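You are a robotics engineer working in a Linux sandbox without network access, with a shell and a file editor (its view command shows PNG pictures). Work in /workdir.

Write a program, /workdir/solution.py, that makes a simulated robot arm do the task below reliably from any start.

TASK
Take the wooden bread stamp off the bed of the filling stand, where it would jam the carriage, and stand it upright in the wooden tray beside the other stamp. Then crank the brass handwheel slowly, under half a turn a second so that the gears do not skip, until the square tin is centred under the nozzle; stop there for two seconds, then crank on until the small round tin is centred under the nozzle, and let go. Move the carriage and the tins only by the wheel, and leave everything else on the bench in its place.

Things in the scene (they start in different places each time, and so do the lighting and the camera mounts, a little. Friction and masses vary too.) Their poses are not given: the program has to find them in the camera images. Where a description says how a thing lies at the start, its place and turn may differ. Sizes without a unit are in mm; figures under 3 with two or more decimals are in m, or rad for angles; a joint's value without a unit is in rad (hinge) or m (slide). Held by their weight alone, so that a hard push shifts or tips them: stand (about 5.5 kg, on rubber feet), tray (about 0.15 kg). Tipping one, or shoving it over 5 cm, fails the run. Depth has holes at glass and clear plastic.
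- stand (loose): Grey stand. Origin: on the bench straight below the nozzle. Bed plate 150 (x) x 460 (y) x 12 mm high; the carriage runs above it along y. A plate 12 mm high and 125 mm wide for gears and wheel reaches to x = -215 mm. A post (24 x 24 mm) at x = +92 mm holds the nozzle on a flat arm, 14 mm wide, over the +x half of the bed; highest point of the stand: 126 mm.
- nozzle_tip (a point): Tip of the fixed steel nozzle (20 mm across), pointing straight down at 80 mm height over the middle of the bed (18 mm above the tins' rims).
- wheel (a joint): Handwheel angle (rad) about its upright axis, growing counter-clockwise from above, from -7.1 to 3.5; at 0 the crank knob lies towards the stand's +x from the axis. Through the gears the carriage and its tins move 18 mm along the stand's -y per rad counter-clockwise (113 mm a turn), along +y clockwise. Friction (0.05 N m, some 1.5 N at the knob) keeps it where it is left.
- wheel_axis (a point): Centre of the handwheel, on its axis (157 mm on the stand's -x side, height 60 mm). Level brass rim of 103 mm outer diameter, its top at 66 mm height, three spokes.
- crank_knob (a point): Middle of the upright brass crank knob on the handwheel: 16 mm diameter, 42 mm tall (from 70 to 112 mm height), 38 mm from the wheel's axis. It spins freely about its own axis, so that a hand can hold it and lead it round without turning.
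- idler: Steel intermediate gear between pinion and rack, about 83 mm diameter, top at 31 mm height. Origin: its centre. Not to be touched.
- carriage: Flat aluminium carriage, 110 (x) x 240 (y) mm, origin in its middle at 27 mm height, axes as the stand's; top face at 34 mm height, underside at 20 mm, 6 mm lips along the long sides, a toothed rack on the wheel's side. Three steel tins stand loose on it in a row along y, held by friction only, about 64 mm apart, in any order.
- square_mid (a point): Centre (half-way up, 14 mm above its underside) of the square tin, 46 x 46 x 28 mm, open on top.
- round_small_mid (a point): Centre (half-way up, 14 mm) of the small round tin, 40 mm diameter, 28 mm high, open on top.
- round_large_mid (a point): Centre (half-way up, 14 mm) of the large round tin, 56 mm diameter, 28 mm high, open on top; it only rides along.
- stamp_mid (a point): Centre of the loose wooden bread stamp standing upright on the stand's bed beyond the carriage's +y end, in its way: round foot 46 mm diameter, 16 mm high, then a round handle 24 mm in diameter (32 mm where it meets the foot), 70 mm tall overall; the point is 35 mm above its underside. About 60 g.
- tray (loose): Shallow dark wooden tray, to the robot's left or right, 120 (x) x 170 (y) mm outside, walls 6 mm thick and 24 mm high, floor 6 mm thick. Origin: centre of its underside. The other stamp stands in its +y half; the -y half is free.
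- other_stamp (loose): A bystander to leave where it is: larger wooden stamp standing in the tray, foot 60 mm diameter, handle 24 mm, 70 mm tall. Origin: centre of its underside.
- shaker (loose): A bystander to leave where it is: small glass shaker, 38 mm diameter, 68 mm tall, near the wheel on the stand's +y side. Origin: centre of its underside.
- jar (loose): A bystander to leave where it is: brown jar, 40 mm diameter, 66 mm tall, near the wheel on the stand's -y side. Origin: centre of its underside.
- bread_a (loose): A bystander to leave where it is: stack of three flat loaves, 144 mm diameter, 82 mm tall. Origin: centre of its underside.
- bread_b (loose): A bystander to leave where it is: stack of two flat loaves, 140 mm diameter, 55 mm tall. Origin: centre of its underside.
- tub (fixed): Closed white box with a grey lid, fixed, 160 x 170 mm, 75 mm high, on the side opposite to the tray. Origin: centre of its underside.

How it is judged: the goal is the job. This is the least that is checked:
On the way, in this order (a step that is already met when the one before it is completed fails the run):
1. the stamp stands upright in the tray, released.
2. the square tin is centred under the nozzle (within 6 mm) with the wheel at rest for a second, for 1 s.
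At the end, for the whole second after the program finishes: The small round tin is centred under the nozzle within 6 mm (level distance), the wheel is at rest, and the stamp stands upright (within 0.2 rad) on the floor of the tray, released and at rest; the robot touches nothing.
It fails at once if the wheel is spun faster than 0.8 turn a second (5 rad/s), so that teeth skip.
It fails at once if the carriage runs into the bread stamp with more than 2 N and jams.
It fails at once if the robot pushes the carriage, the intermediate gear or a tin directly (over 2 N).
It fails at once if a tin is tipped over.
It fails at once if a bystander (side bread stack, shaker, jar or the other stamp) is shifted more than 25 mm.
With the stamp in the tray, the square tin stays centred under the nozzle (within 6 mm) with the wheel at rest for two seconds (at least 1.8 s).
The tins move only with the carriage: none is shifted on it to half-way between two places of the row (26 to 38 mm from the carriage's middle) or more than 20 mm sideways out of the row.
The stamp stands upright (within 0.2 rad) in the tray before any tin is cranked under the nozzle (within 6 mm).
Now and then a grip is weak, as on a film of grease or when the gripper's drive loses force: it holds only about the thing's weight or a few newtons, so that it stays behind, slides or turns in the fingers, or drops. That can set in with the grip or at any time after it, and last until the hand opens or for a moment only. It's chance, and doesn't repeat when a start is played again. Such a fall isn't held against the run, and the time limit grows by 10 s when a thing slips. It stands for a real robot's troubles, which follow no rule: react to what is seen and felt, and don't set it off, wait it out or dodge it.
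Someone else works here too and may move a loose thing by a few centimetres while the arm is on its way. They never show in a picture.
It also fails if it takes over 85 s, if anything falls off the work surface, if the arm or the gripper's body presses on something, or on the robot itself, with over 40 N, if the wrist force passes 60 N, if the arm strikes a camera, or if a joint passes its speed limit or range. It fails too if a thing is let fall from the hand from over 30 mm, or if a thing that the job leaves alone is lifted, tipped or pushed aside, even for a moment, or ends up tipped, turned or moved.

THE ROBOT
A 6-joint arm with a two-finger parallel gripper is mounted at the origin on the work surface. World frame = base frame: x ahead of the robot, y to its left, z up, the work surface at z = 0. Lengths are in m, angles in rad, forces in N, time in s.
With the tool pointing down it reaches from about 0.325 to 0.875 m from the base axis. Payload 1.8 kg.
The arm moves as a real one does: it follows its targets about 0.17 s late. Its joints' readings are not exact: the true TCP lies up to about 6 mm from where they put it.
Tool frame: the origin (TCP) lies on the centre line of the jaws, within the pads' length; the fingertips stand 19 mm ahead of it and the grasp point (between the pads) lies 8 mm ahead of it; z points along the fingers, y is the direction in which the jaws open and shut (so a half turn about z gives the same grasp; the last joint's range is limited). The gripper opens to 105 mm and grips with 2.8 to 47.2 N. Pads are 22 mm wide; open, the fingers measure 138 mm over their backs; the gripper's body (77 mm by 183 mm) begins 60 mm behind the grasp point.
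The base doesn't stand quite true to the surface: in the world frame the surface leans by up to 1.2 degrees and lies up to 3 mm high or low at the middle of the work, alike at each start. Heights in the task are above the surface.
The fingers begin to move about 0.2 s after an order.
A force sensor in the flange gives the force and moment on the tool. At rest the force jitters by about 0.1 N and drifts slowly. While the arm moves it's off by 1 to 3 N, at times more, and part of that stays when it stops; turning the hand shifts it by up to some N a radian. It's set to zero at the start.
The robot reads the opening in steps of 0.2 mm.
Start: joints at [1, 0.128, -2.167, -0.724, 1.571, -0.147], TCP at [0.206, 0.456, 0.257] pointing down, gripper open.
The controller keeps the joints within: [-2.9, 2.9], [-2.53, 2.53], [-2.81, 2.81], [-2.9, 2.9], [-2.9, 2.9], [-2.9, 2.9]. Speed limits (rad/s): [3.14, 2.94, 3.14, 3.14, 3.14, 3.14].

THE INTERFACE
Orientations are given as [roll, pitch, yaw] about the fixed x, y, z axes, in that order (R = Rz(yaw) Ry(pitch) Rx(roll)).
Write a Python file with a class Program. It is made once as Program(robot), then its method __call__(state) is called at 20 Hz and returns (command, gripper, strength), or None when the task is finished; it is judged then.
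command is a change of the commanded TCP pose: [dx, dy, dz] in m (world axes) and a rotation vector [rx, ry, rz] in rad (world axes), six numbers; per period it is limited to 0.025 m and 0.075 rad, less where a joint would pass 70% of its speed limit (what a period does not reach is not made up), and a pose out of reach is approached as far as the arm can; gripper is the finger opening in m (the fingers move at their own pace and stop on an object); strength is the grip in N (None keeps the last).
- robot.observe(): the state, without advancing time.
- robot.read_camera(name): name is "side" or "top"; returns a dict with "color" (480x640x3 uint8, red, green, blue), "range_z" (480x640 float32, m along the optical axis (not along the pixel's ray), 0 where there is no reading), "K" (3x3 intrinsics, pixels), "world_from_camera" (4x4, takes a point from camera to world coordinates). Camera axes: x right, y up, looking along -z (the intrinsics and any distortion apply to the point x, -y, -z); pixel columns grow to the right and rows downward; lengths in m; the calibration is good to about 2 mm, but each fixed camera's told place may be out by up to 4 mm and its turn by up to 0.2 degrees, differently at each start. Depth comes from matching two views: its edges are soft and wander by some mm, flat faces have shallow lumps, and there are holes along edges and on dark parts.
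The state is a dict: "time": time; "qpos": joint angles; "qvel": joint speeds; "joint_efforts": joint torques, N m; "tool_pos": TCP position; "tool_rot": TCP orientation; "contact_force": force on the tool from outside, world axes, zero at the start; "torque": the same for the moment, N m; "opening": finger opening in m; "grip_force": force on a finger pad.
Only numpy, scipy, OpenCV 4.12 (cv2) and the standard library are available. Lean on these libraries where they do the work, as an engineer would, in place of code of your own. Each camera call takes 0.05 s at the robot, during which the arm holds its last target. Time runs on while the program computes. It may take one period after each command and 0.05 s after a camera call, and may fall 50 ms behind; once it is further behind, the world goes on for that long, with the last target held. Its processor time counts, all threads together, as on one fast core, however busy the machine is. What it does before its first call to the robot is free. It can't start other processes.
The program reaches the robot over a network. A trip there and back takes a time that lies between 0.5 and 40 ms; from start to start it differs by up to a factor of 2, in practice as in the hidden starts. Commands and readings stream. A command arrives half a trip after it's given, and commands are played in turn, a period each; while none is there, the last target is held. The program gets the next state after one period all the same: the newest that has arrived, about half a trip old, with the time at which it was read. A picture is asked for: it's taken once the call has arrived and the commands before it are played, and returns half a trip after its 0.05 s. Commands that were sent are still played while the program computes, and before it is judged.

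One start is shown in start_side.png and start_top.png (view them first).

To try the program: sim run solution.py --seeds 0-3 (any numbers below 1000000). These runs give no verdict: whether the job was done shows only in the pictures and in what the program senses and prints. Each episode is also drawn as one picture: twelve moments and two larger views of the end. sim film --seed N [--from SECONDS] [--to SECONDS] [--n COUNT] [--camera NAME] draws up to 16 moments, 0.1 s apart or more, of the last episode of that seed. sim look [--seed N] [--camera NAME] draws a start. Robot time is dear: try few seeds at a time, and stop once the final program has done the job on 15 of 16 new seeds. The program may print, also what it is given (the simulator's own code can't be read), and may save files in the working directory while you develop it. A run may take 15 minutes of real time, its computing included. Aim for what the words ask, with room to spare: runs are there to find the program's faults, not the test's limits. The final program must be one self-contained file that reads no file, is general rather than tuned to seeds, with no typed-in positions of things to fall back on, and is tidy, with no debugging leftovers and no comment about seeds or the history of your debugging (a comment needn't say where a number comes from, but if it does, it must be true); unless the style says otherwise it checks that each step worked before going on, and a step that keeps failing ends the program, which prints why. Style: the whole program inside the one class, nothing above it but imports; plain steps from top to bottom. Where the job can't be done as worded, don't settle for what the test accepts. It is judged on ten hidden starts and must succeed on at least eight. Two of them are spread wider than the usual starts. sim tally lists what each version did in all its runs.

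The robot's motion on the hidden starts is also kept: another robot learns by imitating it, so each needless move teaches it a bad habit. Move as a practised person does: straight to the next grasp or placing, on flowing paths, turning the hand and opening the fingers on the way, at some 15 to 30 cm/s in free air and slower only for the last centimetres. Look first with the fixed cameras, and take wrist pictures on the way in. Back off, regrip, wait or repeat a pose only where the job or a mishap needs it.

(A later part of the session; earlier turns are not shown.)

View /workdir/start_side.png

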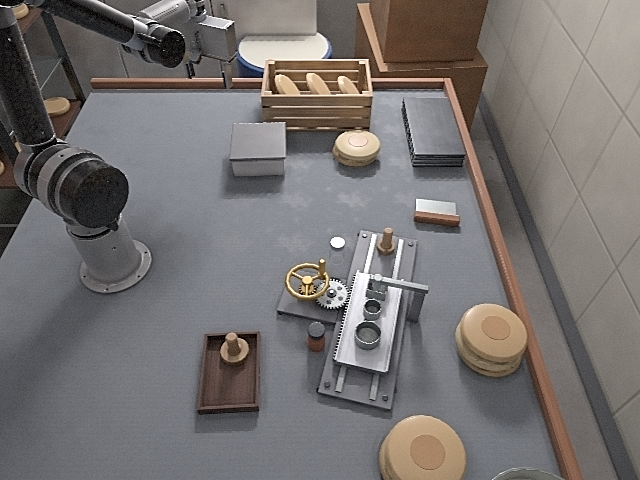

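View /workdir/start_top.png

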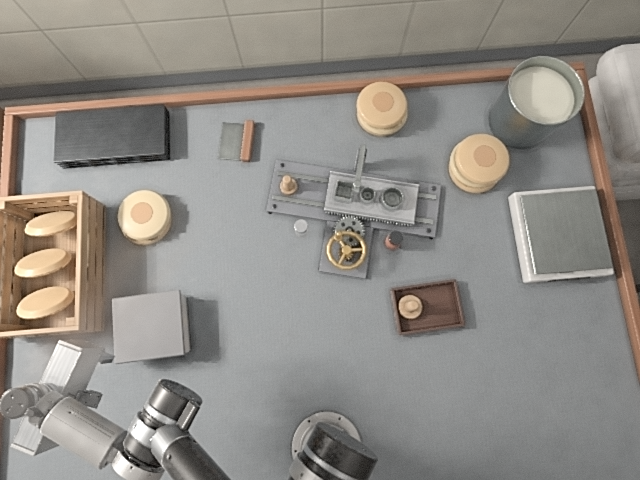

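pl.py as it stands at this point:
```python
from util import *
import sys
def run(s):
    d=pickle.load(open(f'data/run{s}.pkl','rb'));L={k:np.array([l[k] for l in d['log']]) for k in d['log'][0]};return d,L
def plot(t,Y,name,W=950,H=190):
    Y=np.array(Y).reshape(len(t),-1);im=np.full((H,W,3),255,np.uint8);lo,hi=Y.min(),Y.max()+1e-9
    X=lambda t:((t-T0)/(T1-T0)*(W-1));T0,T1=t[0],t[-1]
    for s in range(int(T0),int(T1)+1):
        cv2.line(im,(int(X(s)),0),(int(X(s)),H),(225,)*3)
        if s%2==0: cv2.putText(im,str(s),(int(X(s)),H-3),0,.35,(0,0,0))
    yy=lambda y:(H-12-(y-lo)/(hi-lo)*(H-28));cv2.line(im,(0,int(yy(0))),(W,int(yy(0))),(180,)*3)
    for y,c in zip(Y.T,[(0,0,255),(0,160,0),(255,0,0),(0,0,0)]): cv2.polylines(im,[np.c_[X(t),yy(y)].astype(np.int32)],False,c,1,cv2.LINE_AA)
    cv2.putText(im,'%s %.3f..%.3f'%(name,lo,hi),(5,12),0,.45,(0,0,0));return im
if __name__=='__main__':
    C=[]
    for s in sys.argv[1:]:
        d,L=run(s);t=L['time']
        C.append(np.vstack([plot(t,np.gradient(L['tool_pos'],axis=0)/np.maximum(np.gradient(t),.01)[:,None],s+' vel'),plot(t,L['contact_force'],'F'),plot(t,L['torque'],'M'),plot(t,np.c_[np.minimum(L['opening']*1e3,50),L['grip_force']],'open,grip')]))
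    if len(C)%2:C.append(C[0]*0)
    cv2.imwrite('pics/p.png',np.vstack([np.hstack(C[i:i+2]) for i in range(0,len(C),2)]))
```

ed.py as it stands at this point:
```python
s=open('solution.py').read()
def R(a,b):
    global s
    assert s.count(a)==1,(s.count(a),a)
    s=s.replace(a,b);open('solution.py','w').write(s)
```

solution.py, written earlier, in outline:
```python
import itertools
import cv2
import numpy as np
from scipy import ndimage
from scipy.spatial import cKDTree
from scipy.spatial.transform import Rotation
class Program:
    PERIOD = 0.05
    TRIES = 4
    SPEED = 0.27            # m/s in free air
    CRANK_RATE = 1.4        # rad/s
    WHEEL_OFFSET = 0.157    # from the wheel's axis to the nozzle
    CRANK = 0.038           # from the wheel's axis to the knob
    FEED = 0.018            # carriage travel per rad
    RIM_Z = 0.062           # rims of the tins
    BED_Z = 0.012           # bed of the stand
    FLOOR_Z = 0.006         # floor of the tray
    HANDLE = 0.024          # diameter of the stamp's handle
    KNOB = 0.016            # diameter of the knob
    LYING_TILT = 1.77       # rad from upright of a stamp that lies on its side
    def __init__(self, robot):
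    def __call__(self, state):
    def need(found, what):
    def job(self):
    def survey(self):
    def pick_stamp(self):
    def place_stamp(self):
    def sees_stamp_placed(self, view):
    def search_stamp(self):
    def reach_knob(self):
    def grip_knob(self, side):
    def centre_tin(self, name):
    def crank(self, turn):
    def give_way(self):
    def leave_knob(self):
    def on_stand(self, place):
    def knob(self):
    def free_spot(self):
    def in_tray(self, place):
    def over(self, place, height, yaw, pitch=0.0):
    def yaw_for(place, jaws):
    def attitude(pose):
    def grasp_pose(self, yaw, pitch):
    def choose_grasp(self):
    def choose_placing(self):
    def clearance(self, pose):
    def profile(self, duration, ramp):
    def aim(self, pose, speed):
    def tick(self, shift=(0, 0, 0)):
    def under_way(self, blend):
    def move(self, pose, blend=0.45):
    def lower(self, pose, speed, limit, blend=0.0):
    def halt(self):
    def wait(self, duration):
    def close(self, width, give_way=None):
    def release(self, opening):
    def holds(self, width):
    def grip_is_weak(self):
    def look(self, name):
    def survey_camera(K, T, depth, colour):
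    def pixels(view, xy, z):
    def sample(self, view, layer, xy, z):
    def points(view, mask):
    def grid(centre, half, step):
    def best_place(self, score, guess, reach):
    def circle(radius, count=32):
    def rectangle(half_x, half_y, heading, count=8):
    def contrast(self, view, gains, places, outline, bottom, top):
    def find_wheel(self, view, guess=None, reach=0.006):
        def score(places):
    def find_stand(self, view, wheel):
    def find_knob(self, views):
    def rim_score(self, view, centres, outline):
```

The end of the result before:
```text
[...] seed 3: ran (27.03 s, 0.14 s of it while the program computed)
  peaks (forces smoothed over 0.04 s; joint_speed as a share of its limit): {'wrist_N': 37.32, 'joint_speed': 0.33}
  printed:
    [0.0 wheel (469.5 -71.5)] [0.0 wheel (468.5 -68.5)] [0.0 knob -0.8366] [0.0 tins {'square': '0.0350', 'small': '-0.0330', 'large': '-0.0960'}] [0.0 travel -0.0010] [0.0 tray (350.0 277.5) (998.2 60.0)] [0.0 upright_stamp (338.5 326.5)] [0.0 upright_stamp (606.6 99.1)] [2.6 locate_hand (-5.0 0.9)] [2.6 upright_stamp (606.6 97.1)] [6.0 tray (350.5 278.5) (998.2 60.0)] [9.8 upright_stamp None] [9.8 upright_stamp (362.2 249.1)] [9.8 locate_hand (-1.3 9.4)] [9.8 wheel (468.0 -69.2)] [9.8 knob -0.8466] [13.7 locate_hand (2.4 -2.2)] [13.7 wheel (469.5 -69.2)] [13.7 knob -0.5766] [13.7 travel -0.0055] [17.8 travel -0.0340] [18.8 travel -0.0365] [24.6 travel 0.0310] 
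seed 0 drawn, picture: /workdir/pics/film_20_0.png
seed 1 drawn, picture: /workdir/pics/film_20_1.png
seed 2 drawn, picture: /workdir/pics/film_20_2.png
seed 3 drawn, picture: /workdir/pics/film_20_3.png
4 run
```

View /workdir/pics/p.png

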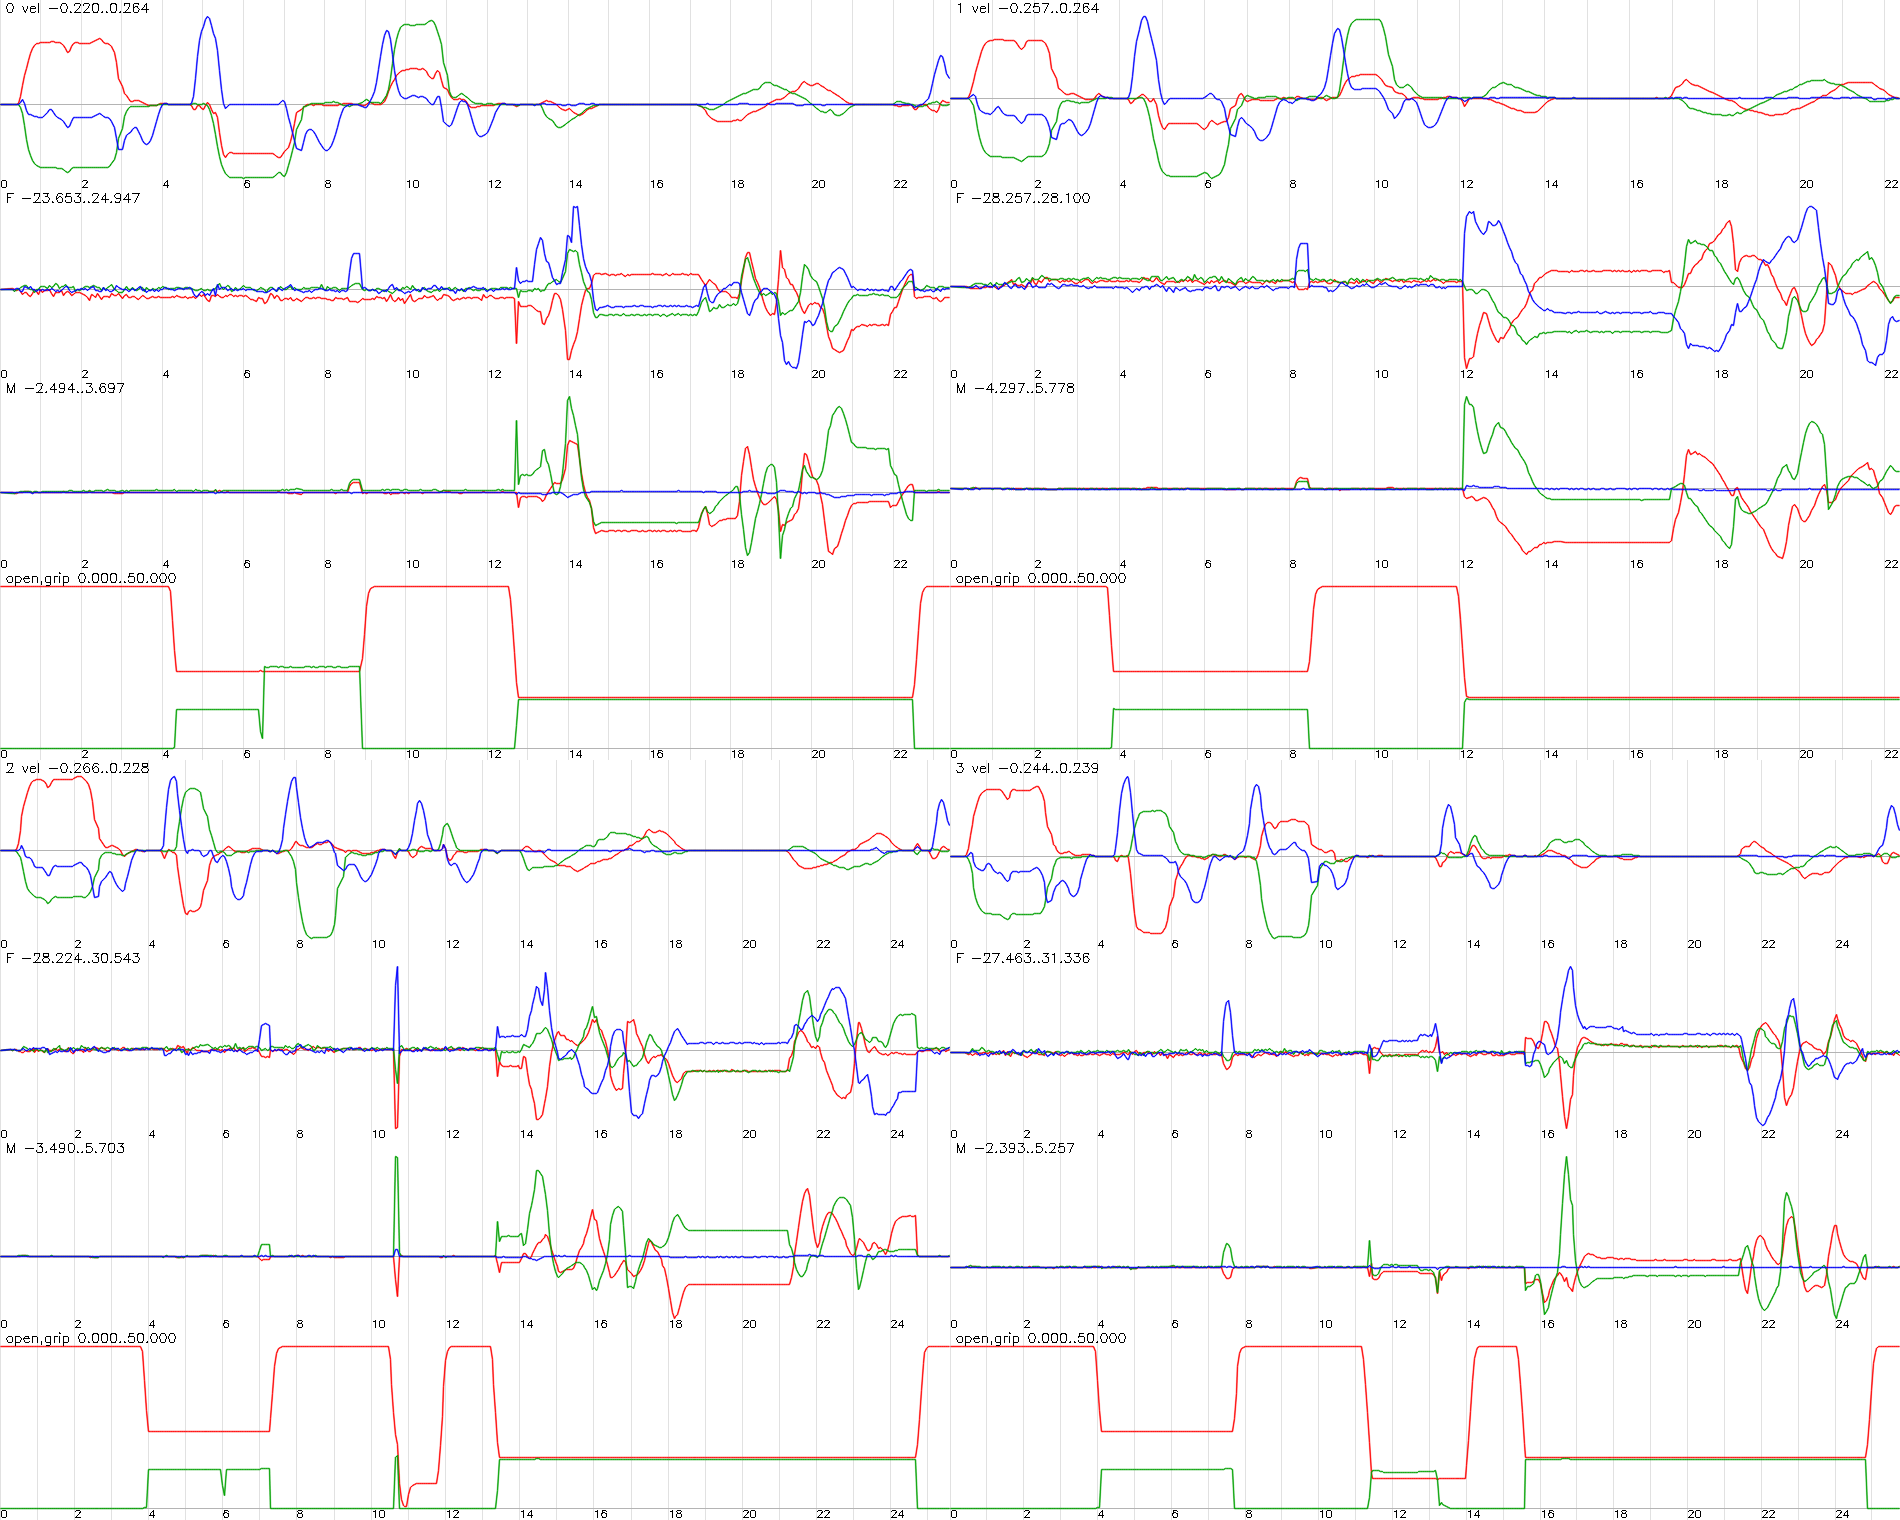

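```bash
cd /workdir; cat > rp.py <<'E'
from pl import *
import solution
class Rb:
    def read_camera(s,n): return s.c[n]
    def observe(s): return s.st
def setup(d):
    p=solution.Program(Rb());p.robot.c={n:c for k,n,c in d['pics'][:2]};p.state=d['log'][0];p.survey();return p
def see(p,pic):
    p.robot.c={pic[1]:pic[2]};return p.look(pic[1])
E
cat > v7.py <<'E'
from rp import *
ims=[]
for s in '0123':
    d,L=run(s);p=setup(d);r=[]
    for pic in d['pics'][2:]:
        k,n,c=pic
        if n=='top':continue
        v=see(p,pic);t=L['time'][k];o=[]
        for dt in(-.06,-.03,0,.03,.06):
            p.robot.st={key:np.array([np.interp(t+dt,L['time'],L[key][:,i]) for i in range(3)]) for key in('tool_pos','tool_rot')}
            p.locate_hand(v);o.append(p.hand_error*1e3)
        print(s,'%.2f %.3f'%(t,L['time'][min(k+1,len(L['time'])-1)]-t),np.round(o,1))
        u,w=proj(c,np.array([p.on_stand(-.06).real,p.on_stand(-.06).imag,.08])).astype(int)
        r.append(cv2.resize(c['color'][w-80:w+80,u-80:u+80,::-1],None,fx=3,fy=3,interpolation=cv2.INTER_CUBIC))
    ims.append(np.vstack([r[2],r[-2],r[-1]]))
cv2.imwrite('pics/o.png',np.hstack(ims))
E
python3 v7.py
```

View /workdir/pics/o.png

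```text
0 2.91 0.100 [ 7.9-9.2j  4.4-5.1j  1.3-1.4j -0.9+1.1j -2.6+3.6j]
0 7.31 0.108 [-5.1-6.9j -1.3-3.8j -1.5-0.5j -1.9+1.3j -1.7+3.2j]
0 10.92 0.100 [ 5.5+8.5j  3.4+3.3j  1.3-1.7j -0.1-4.9j -1.4-8.1j]
0 14.82 0.100 [1.8-1.4j 1.8-1.4j 1.9-1.4j 1.9-1.4j 1.9-1.4j]
0 21.22 0.108 [1.3-1.6j 1.3-1.6j 1.3-1.6j 1.3-1.6j 1.3-1.6j]
0 22.23 0.100 [0.3-1.9j 0.3-2.1j 0.3-2.2j 0.7-2.4j 0.7-2.5j]
1 2.39 0.108 [ 6.7-8.1j  2.6-3.8j -1.1+0.4j -3.5+3.j  -5.5+5.7j]
1 6.60 0.108 [-6.1-7.2j -4.7-3.j  -3.7+1.j  -2.4+3.3j -1.7+5.6j]
1 10.31 0.108 [ 0.2+13.8j -1.  +8.6j -2.1 +3.1j -4.  -0.6j -4.9 -4.1j]
1 14.37 0.117 [-1.3+1.8j -1.3+1.8j -1.3+1.8j -1.3+1.8j -1.3+1.8j]
1 22.33 0.000 [-1.8+1.6j -1.8+1.6j -1.8+1.6j -1.8+1.6j -1.8+1.6j]
2 2.54 0.100 [ 9. -5.5j  5. -2.1j  1.5+0.9j -0.5+2.9j -2.1+4.9j]
2 5.49 0.108 [-4.8+11.2j -0.4 +7.1j  4.1 +2.6j  7.4 -0.9j 10.7 -4.3j]
2 9.10 0.158 [3.1-11.1j 2.8 -5.7j 2.  -0.4j 1.9 +2.4j 1.8 +5.3j]
2 11.51 0.100 [3. +0.2j 2.5+0.2j 2.5+0.1j 2. +0.2j 2. +0.2j]
2 18.66 0.108 [4.5+1.5j 4.5+1.5j 4.5+1.5j 4.5+1.5j 4.5+1.5j]
2 24.42 0.100 [5.-0.4j 5.-0.4j 5.-0.4j 5.-0.4j 5.-0.4j]
3 2.65 0.100 [ 6. -10.6j  2.7 -7.j  -0.6 -3.5j -2.5 -1.2j -5.5 +1.j ]
3 5.95 0.108 [-11.7+4.6j  -6.1+1.3j  -0.4-1.9j   3.7-4.2j   7.8-6.4j]
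3 9.81 0.158 [5.3-12.6j 3.4 -7.8j 1.5 -2.8j 1.  +0.1j 0.1 +3.j ]
3 13.72 0.100 [3.9-2.7j 3.4-2.6j 2.9-2.5j 2.4-2.3j 2.4-2.2j]
3 17.82 0.108 [1.9-3.5j 1.9-3.6j 2.4-3.6j 2.4-3.6j 2.4-3.6j]
3 18.82 0.100 [2.4-2.9j 2.4-2.9j 2.4-2.9j 2.4-2.9j 2.4-2.9j]
3 24.57 0.108 [0.9-2.5j 0.9-2.6j 0.9-2.6j 0.9-2.8j 0.9-3.j ]
```

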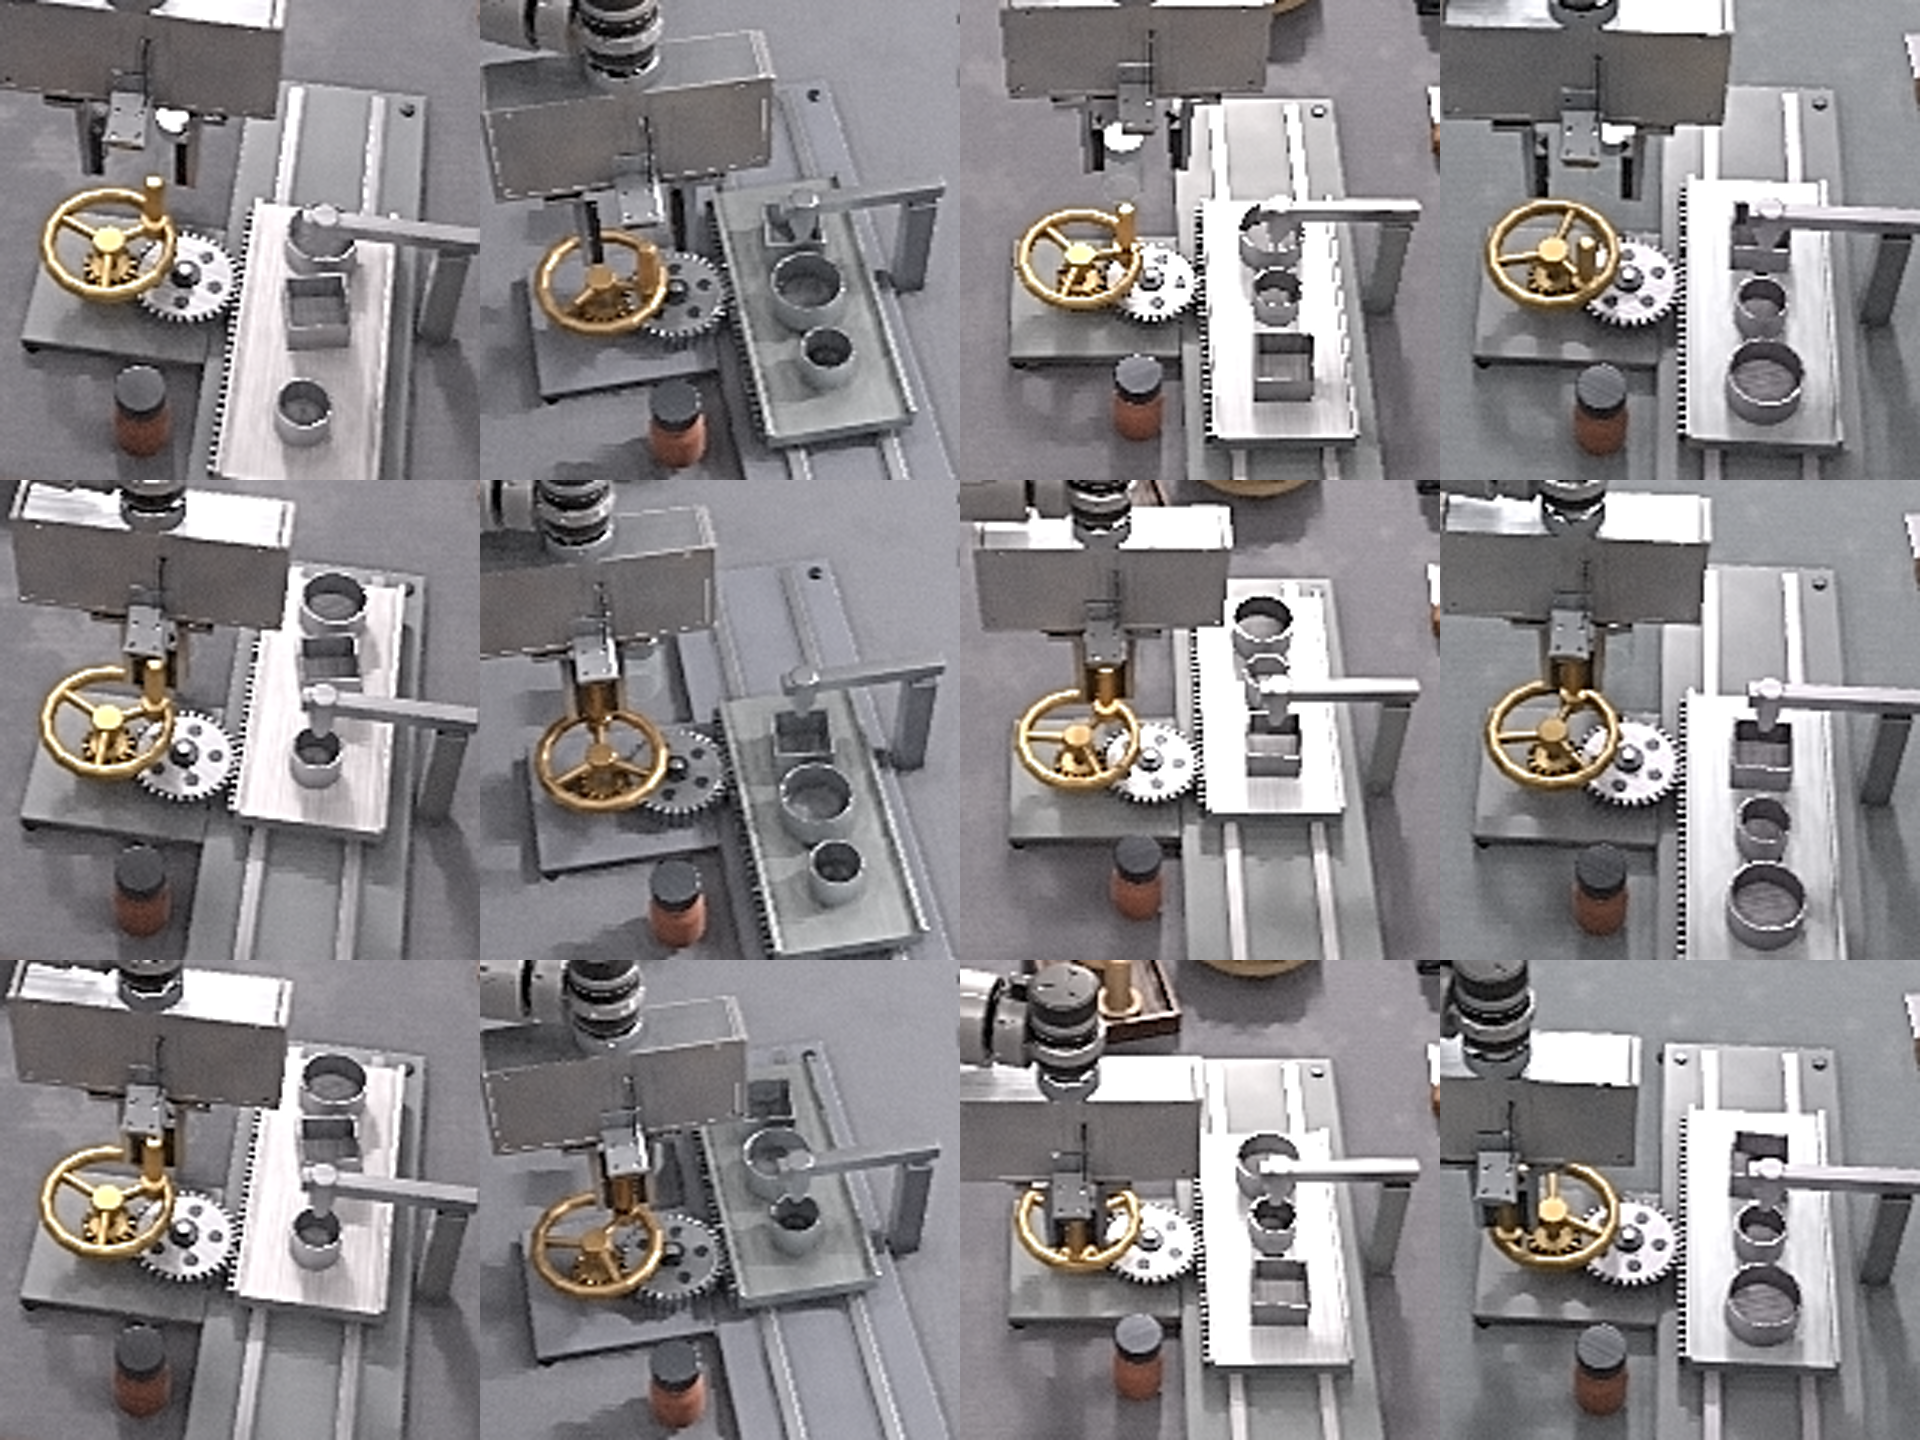

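```bash
cd /workdir; cat > v8.py <<'E'
from rp import *
B=np.array([0.06 + 0.21j, 0.06 - 0.21j, -0.06 - 0.21j])
I=[]
for s in sys.argv[1:]:
    d,L=run(s);p=setup(d);b0=None;ring=p.circle(1,12)[0]
    for pic in d['pics'][1:2]+d['pics'][4:]:
        k,n,c=pic
        if n=='top':continue
        v=see(p,pic)
        b=np.array([p.best_place(lambda q:sum(wt*p.sample(v,'grey',q+r*ring,.014).mean(-1) for r,wt in((.002,-.5),(.004,-.5),(.008,1))),p.on_stand(b),.012)[0] for b in B]+[p.find_wheel(v,p.wheel,.012) or 0])
        if b0 is None:b0=b
        tr=np.arange(-.06,.14,.0005)[:,None];o=[]
        for dx in(-.004,-.002,0,.002,.004):
            sc=sum(p.rim_score(v,p.on_stand(dx+1j*(y+tr)),ol) for y,ol in p.tins.values());o.append('%.1f:%.1f'%(tr[sc.argmax(),0]*1e3,sc.max()))
        print(s,'%.1f'%L['time'][k],((b-b0)/p.heading*1e3).round(1),o,L['contact_force'][k].round())
E
python3 v8.py 0 1 2 3
cat > v9.py <<'E'
from pl import *
C=[]
for s in sys.argv[1:]:
    d,L=run(s);m=(abs(L['opening']-.016)<.002)&(L['grip_force']>3)&(L['time']>9);k0=np.flatnonzero(m)[0];t=L['time'][m]
    xy=L['tool_pos'][:,:2]@[1,1j];r=(xy-d['vars']['wheel'])[m];u=r/abs(r);F=(L['contact_force']-L['contact_force'][k0-5])[m];f=F[:,:2]@[1,1j]/u
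    c=np.array([np.interp(t-.22,L['time'],L['cmd'][:,i]) for i in range(3)]).T
    C.append(np.vstack([plot(t,np.c_[f.real,f.imag,F[:,2]],s+' rad tan z'),plot(t,(L['tool_pos'][m]-c)*1e3,'err'),plot(t,L['qvel'][m][:,:4],'qvel'),plot(t,np.c_[abs(r)-.038,L['cmd'][m][:,2]-L['cmd'][k0,2],L['tool_pos'][m][:,2]-L['tool_pos'][k0,2]]*1e3,'r, zcmd, z')]))
if len(C)%2:C.append(C[0]*0)
cv2.imwrite('pics/p.png',np.vstack([np.hstack(C[i:i+2]) for i in range(0,len(C),2)]))
E
python3 v9.py 0 1 2 3
```

View /workdir/pics/p.png

```text
0 0.0 [0.+0.j 0.+0.j 0.+0.j 0.+0.j] ['-1.5:1.3', '-0.5:2.5', '-0.5:2.5', '-1.0:1.7', '-7.5:0.9'] [0. 0. 0.]
0 10.9 [ 0.5+0.1j  0. +0.j   0. +0.j  -0.1+0.5j] ['-2.5:1.4', '-0.5:2.5', '-0.5:2.5', '-1.0:1.8', '-6.5:1.0'] [-2.  0. -0.]
0 14.8 [0. +0.j  0. +0.j  0. +0.j  0.3+1.5j] ['26.0:2.0', '26.5:2.7', '27.0:3.0', '27.0:2.0', '-9.5:0.8'] [ 4. -8. -5.]
0 21.2 [ 1.3+1.7j -1.7+1.3j -2. +3.8j -1.2+1.9j] ['115.0:2.0', '115.0:2.8', '115.0:2.2', '108.0:1.3', '104.5:0.9'] [-11.  -2.  -0.]
0 22.2 [ 1.3+1.7j -1.7+1.3j -1.8+2.3j -2.2+1.3j] ['113.0:1.9', '113.5:2.6', '113.5:2.1', '104.5:1.3', '103.5:0.7'] [-0.  0.  3.]
1 0.0 [0.+0.j 0.+0.j 0.+0.j 0.+0.j] ['-1.0:1.2', '-1.5:2.4', '-1.5:2.9', '-1.5:1.8', '54.5:0.8'] [0. 0. 0.]
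1 10.3 [-0.8-1.4j  0.5-0.1j  0. +0.j   0. +0.j ] ['-1.0:1.1', '-1.5:2.2', '-1.5:2.7', '-2.0:1.6', '54.5:0.8'] [3. 3. 0.]
1 14.4 [ 0.8-4.2j -0.9+0.7j -0.6+2.1j  1.5+2.8j] ['-32.5:1.4', '-32.5:2.5', '-32.5:2.7', '-32.5:1.7', '24.0:1.0'] [  5. -15.  -9.]
1 22.3 [-5. +0.4j -3.3-1.4j -1.4-2.3j -2.7-1.j ] ['90.0:2.5', '90.0:1.7', '90.5:0.8', '78.5:0.4', '-41.5:0.4'] [ -4.  -3. -12.]
2 0.0 [0.+0.j 0.+0.j 0.+0.j 0.+0.j] ['-50.0:1.0', '0.5:1.6', '0.0:2.9', '0.5:2.4', '0.0:1.3'] [0. 0. 0.]
2 9.1 [-1.5-1.j  0. +0.j  0. +0.j  0.5-0.j] ['-6.5:1.2', '-6.5:1.6', '0.0:2.0', '0.0:2.0', '0.5:1.0'] [-0. -0.  0.]
2 11.5 [-1.5+0.j   0. +0.j   0. +0.j   0.5+0.5j] ['-57.5:1.0', '-10.5:1.2', '-8.0:2.2', '-7.5:2.2', '-5.5:0.8'] [0. 1. 0.]
2 18.7 [-8.5+1.7j -0.5+0.j  -1. +0.j  -1.5+0.j ] ['46.5:0.9', '98.5:1.6', '99.5:2.2', '98.5:1.6', '27.5:0.8'] [-8. -7.  2.]
2 24.4 [-1.5+0.j   0. +0.j  -1. +0.j  -2. -1.4j] ['6.5:1.1', '32.5:2.0', '32.5:2.6', '31.5:2.0', '32.0:0.7'] [ -1.  13. -15.]
3 0.0 [0.+0.j 0.+0.j 0.+0.j 0.+0.j] ['-56.0:1.1', '-1.0:2.1', '-1.0:2.9', '-1.0:2.1', '-1.5:1.2'] [0. 0. 0.]
3 9.8 [-0.+0.5j  0.+0.j   0.+0.j  -1.+0.5j] ['-7.0:1.2', '-1.0:2.2', '-1.0:3.0', '-1.0:2.4', '-1.5:1.3'] [-0. -0.  0.]
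3 13.7 [-0. +0.5j  0. +0.j   0. +0.j   0.5+0.5j] ['-9.0:1.3', '-6.0:2.2', '-5.5:3.1', '-5.5:2.4', '-6.0:1.3'] [-1. -0. -0.]
3 17.8 [ 0. +0.j   0. +0.j  -0.1+3.5j -0. +0.5j] ['-40.5:1.1', '-34.0:2.3', '-34.0:3.3', '-34.0:2.7', '-34.5:1.1'] [3. 3. 9.]
3 18.8 [ 0. +0.j   0. +0.j  -0.6+5.j  -0. +0.5j] ['-42.5:1.1', '-37.0:2.3', '-36.5:3.0', '-37.0:2.6', '-37.5:1.2'] [2. 2. 6.]
3 24.6 [0. +0.j  0. +0.j  0. +0.j  2.4+2.6j] ['-24.5:0.9', '29.5:2.0', '31.0:3.0', '30.5:2.3', '31.0:1.0'] [ 3.  1. -3.]
```

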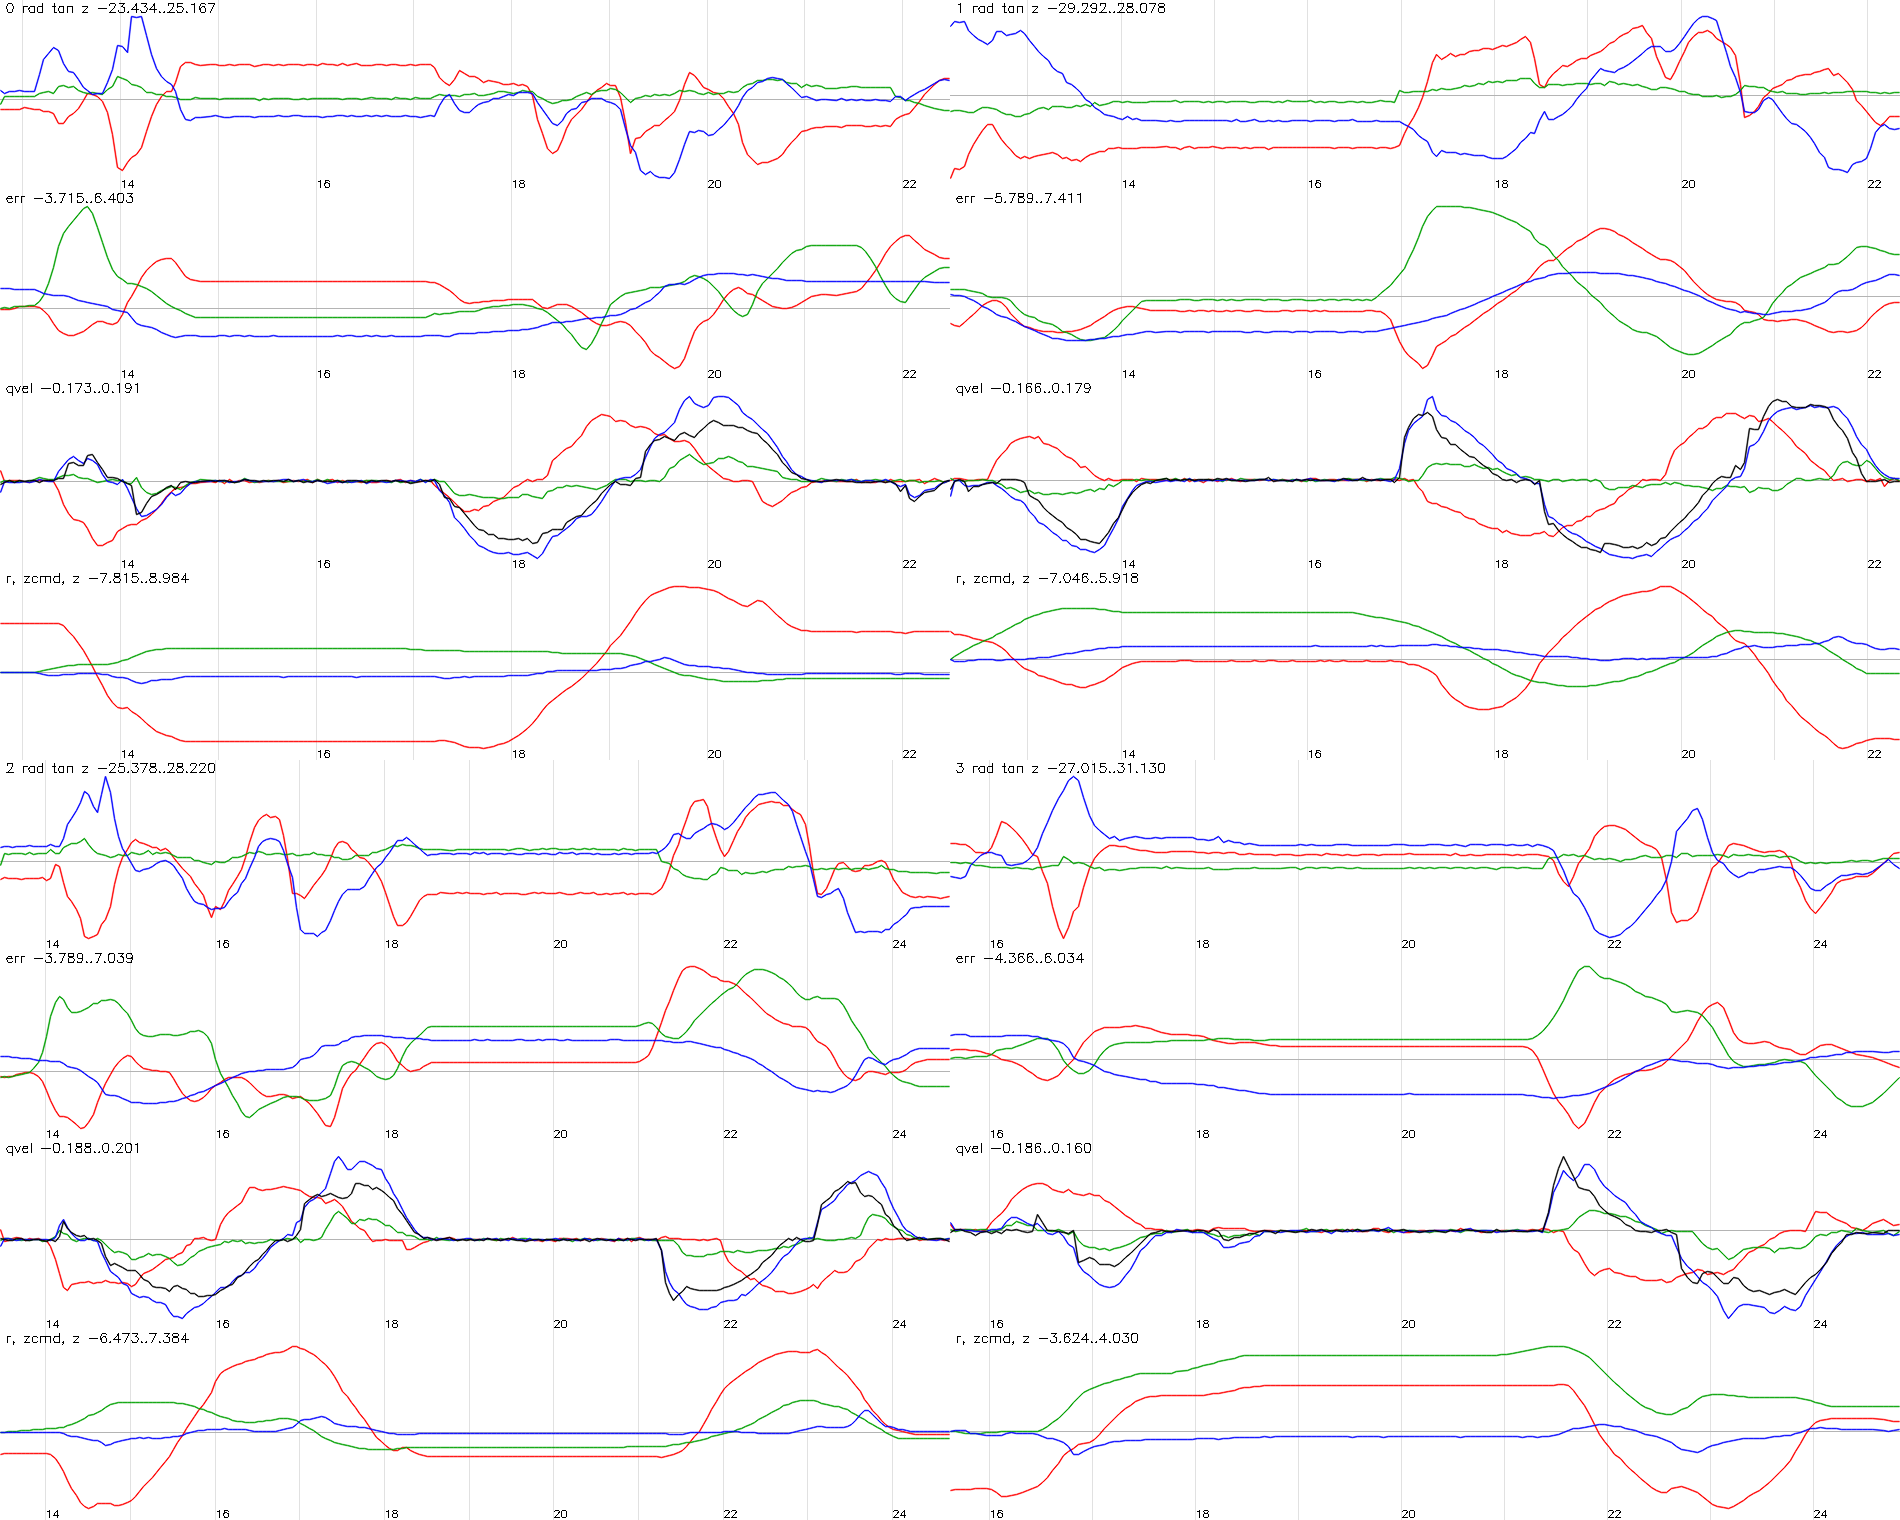

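```bash
cd /workdir; python3 - <<'E'
from ed import *
R('''        shot = self.robot.read_camera(name)
''','''        before = self.robot.observe()
        shot = self.robot.read_camera(name)
        after = self.robot.observe()
''')
R('''        view = dict(self.cameras[name], depth=depth)
''','''        late = 1 - self.PERIOD / max(after["time"] - before["time"], self.PERIOD)
        view = dict(self.cameras[name], depth=depth, hand_yaw=before["tool_rot"][2],
                    hand=before["tool_pos"] + late * (after["tool_pos"] - before["tool_pos"]))
''')
R('''        state = self.robot.observe()
        x, y, z = state["tool_pos"]''','''        x, y, z = view["hand"]''')
R('(state["tool_rot"][2] - np.pi / 2)','(view["hand_yaw"] - np.pi / 2)')
a=s.index('    def find_travel');b=s.index('    def find_upright')
R(s[a:b],'''    def find_travel(self, view, guess, reach):
        """How far the row of tins has gone along the stand's y, measured from the nozzle's arm; or None."""
        def score(shifts):
            return sum(self.rim_score(view, self.on_stand(1j * y + shifts), outline)
                       for y, outline in self.tins.values())
        shifts = (np.array([[-0.003], [0], [0.003]]) + 1j * (guess + np.arange(-reach, reach, 0.002))).reshape(-1, 1)
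        shift, quality = self.best_place(score, shifts[score(shifts).argmax(), 0], 0.003)
        high = self.points(view, abs(view["height"] - 0.122) < 0.012)[:, :2] @ [1, 1j]
        high = (high - self.on_stand(0.045)) / self.heading
        arm = high.imag[(abs(high.real) < 0.055) & (abs(high.imag) < 0.03)]
        return shift.imag - arm.mean() if quality > 1.3 and len(arm) > 50 else None

''')
a=s.index('    def grip_knob');b=s.index('    def centre_tin')
R(s[a:b],'''    def grip_knob(self, side):
        """Take hold of the knob from above. The side view shows where the hand and the stand are now."""
        for _ in range(self.TRIES):
            self.locate_hand(side)
            wheel = self.find_wheel(side, self.wheel, 0.06)
            if wheel is not None and abs(wheel - self.wheel) > 0.004:
                self.wheel, self.heading = wheel, self.find_stand(side, wheel)[1]
            if self.angle is None:
                self.angle = self.need(self.find_knob([side]), "the crank knob")
                self.measure_travel(side)
            goal = self.pose + self.plan.sum(0)
            grip = self.over(self.knob(), 0.099, goal[3])
            if np.linalg.norm((grip - goal)[:2]) > 0.01:
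                yield from self.move(self.over(self.knob(), 0.145, goal[3]), blend=0.2)
            if not (yield from self.lower(grip, 0.1, 8)):
                self.strength = self.KNOB_GRIP
                if (yield from self.close(self.KNOB, self.give_way)):
                    return
            print("The knob is not held: trying again.")
            yield from self.leave_knob()
            side = self.look("side")
        raise RuntimeError("the crank knob could not be gripped")

    def measure_travel(self, side):
        self.travel = self.need(self.find_travel(side, self.travel, 0.1), "the tins") - self.travel_zero

''')
R('''                seen = self.find_travel(self.look("side"), self.travel, 0.1)
                self.travel = self.need(seen, "the tins") - self.travel_zero
                if abs(self.travel - goal) < (0.002 if attempt < 2 else 0.003):''','''                self.measure_travel(self.look("side"))
                if abs(self.travel - goal) < 0.0025:''')
R('for attempt in range(2','for _ in range(2')
R('''        for share in self.profile(abs(turn)''','''        weak = 0
        for share in self.profile(abs(turn)''')
R('''            step = self.knob() - before
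            yield self.tick(self.give_way() + [step.real, step.imag, 0])
            if not self.holds(self.KNOB) or self.grip_is_weak():''','''            yield self.tick(self.knob() - before + self.give_way())
            weak = weak + 1 if self.grip_is_weak() else 0
            if weak == 3 or not self.holds(self.KNOB):''')
a=s.index('    def give_way');b=s.index('    # ------------------------------------------------------------------ places')
R(s[a:b],'''    def give_way(self):
        """A small level step that yields to the force along the crank, which turns nothing."""
        force = complex(*(self.state["contact_force"] - self.free_force)[:2])
        crank = complex(*(self.state["tool_pos"][:2] - self.pose[:2])) + self.knob() - self.wheel
        crank /= abs(crank)
        load = np.clip((force / crank).real, -25, 25)
        return 0.0005 * self.PERIOD * (load - np.clip(load, -2, 2)) * crank

    def leave_knob(self):
        """Let go and rise clear. Fingers that have lost the knob stay as they are until they are above it."""
        yield from self.release(0.05 if self.holds(self.KNOB) else self.state["opening"])
        yield from self.move(self.pose + [0, 0, 0.07, 0, 0], blend=0)
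        self.opening, self.angle = 0.05, None
        yield from self.wait(0.1)

''')
R('def tick(self, shift=(0, 0, 0)):','def tick(self, shift=0j, rise=0.0):')
R("next step plus a shift.","next step plus a level shift and a rise.")
R('np.r_[shift, 0, 0]','[shift.real, shift.imag, rise, 0, 0]')
R('self.tick([0, 0, rise / count])','self.tick(rise=rise / count)')
R('else (0, 0, 0))','else 0j)')
R('["grip_force"] < 6','["grip_force"] < 4.5')
R('''    LYING_TILT''','''    STAMP_GRIP = 12.0       # N
    KNOB_GRIP = 8.0         # N: light, so that the pads slide before the arm can lift or drag the stand
    LYING_TILT''')
R('0.105, 12.0','0.105, self.STAMP_GRIP');R('0.06, 12.0','0.06, self.STAMP_GRIP')
R('if self.state["opening"] < width / 2:','if not self.holds(width):')
R('for _ in range(40):','for _ in range(30):')
E
cat > v10.py <<'E'
from rp import *
for s in '0123':
    d,L=run(s);p=setup(d)
    print(s,[round(-v[0]*1e3,1).item() for v in p.tins.values()],[(round(L['time'][pic[0]].item()),round((p.find_travel(see(p,pic),0.03,.1)-p.travel_zero).item()*1e3,1)) for pic in d['pics'][2:] if pic[1]=='side'])
def fit(p,v,G):
    c,h=p.tray
    return p.best_place(lambda P:p.contrast(v,G,P,p.rectangle(.06,.085,h),0,.024),c+.02,.06)
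cases=[(setup(d),d['pics'][3]) for d in [run(s)[0] for s in '0123']]
for i in range(8):
    d=load(i);pics=[(0,n,d[n][0]) for n in('top','side')];cases.append((setup(dict(pics=pics,log=[d['state']])),pics[1]))
for p,pic in cases:
    v=see(p,pic);o=[fit(p,v,G) for G in({"wood": 4, "grey": -1.5, "height": 50},{"wood": 8, "height": 50},{"wood": 8, "grey": -.5, "height": 100},{"height":100})]
    print(np.round([(a-p.tray[0])*1e3 for a,b in o],1),np.round([b for a,b in o],2))
E
python3 v10.py
```

```text
Traceback (most recent call last):
  File "/workdir/v10.py", line 3, in <module>
    d,L=run(s);p=setup(d)
                 ~~~~~^^^
  File "/workdir/rp.py", line 7, in setup
    p=solution.Program(Rb());p.robot.c={n:c for k,n,c in d['pics'][:2]};p.state=d['log'][0];p.survey();return p
                                                                                            ~~~~~~~~^^
  File "/workdir/solution.py", line 86, in survey
    top, side = views = self.look("top"), self.look("side")
                        ~~~~~~~~~^^^^^^^
  File "/workdir/solution.py", line 438, in look
    before = self.robot.observe()
  File "/workdir/rp.py", line 5, in observe
    def observe(s): return s.st
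                           ^^^^
AttributeError: 'Rb' object has no attribute 'st'
```

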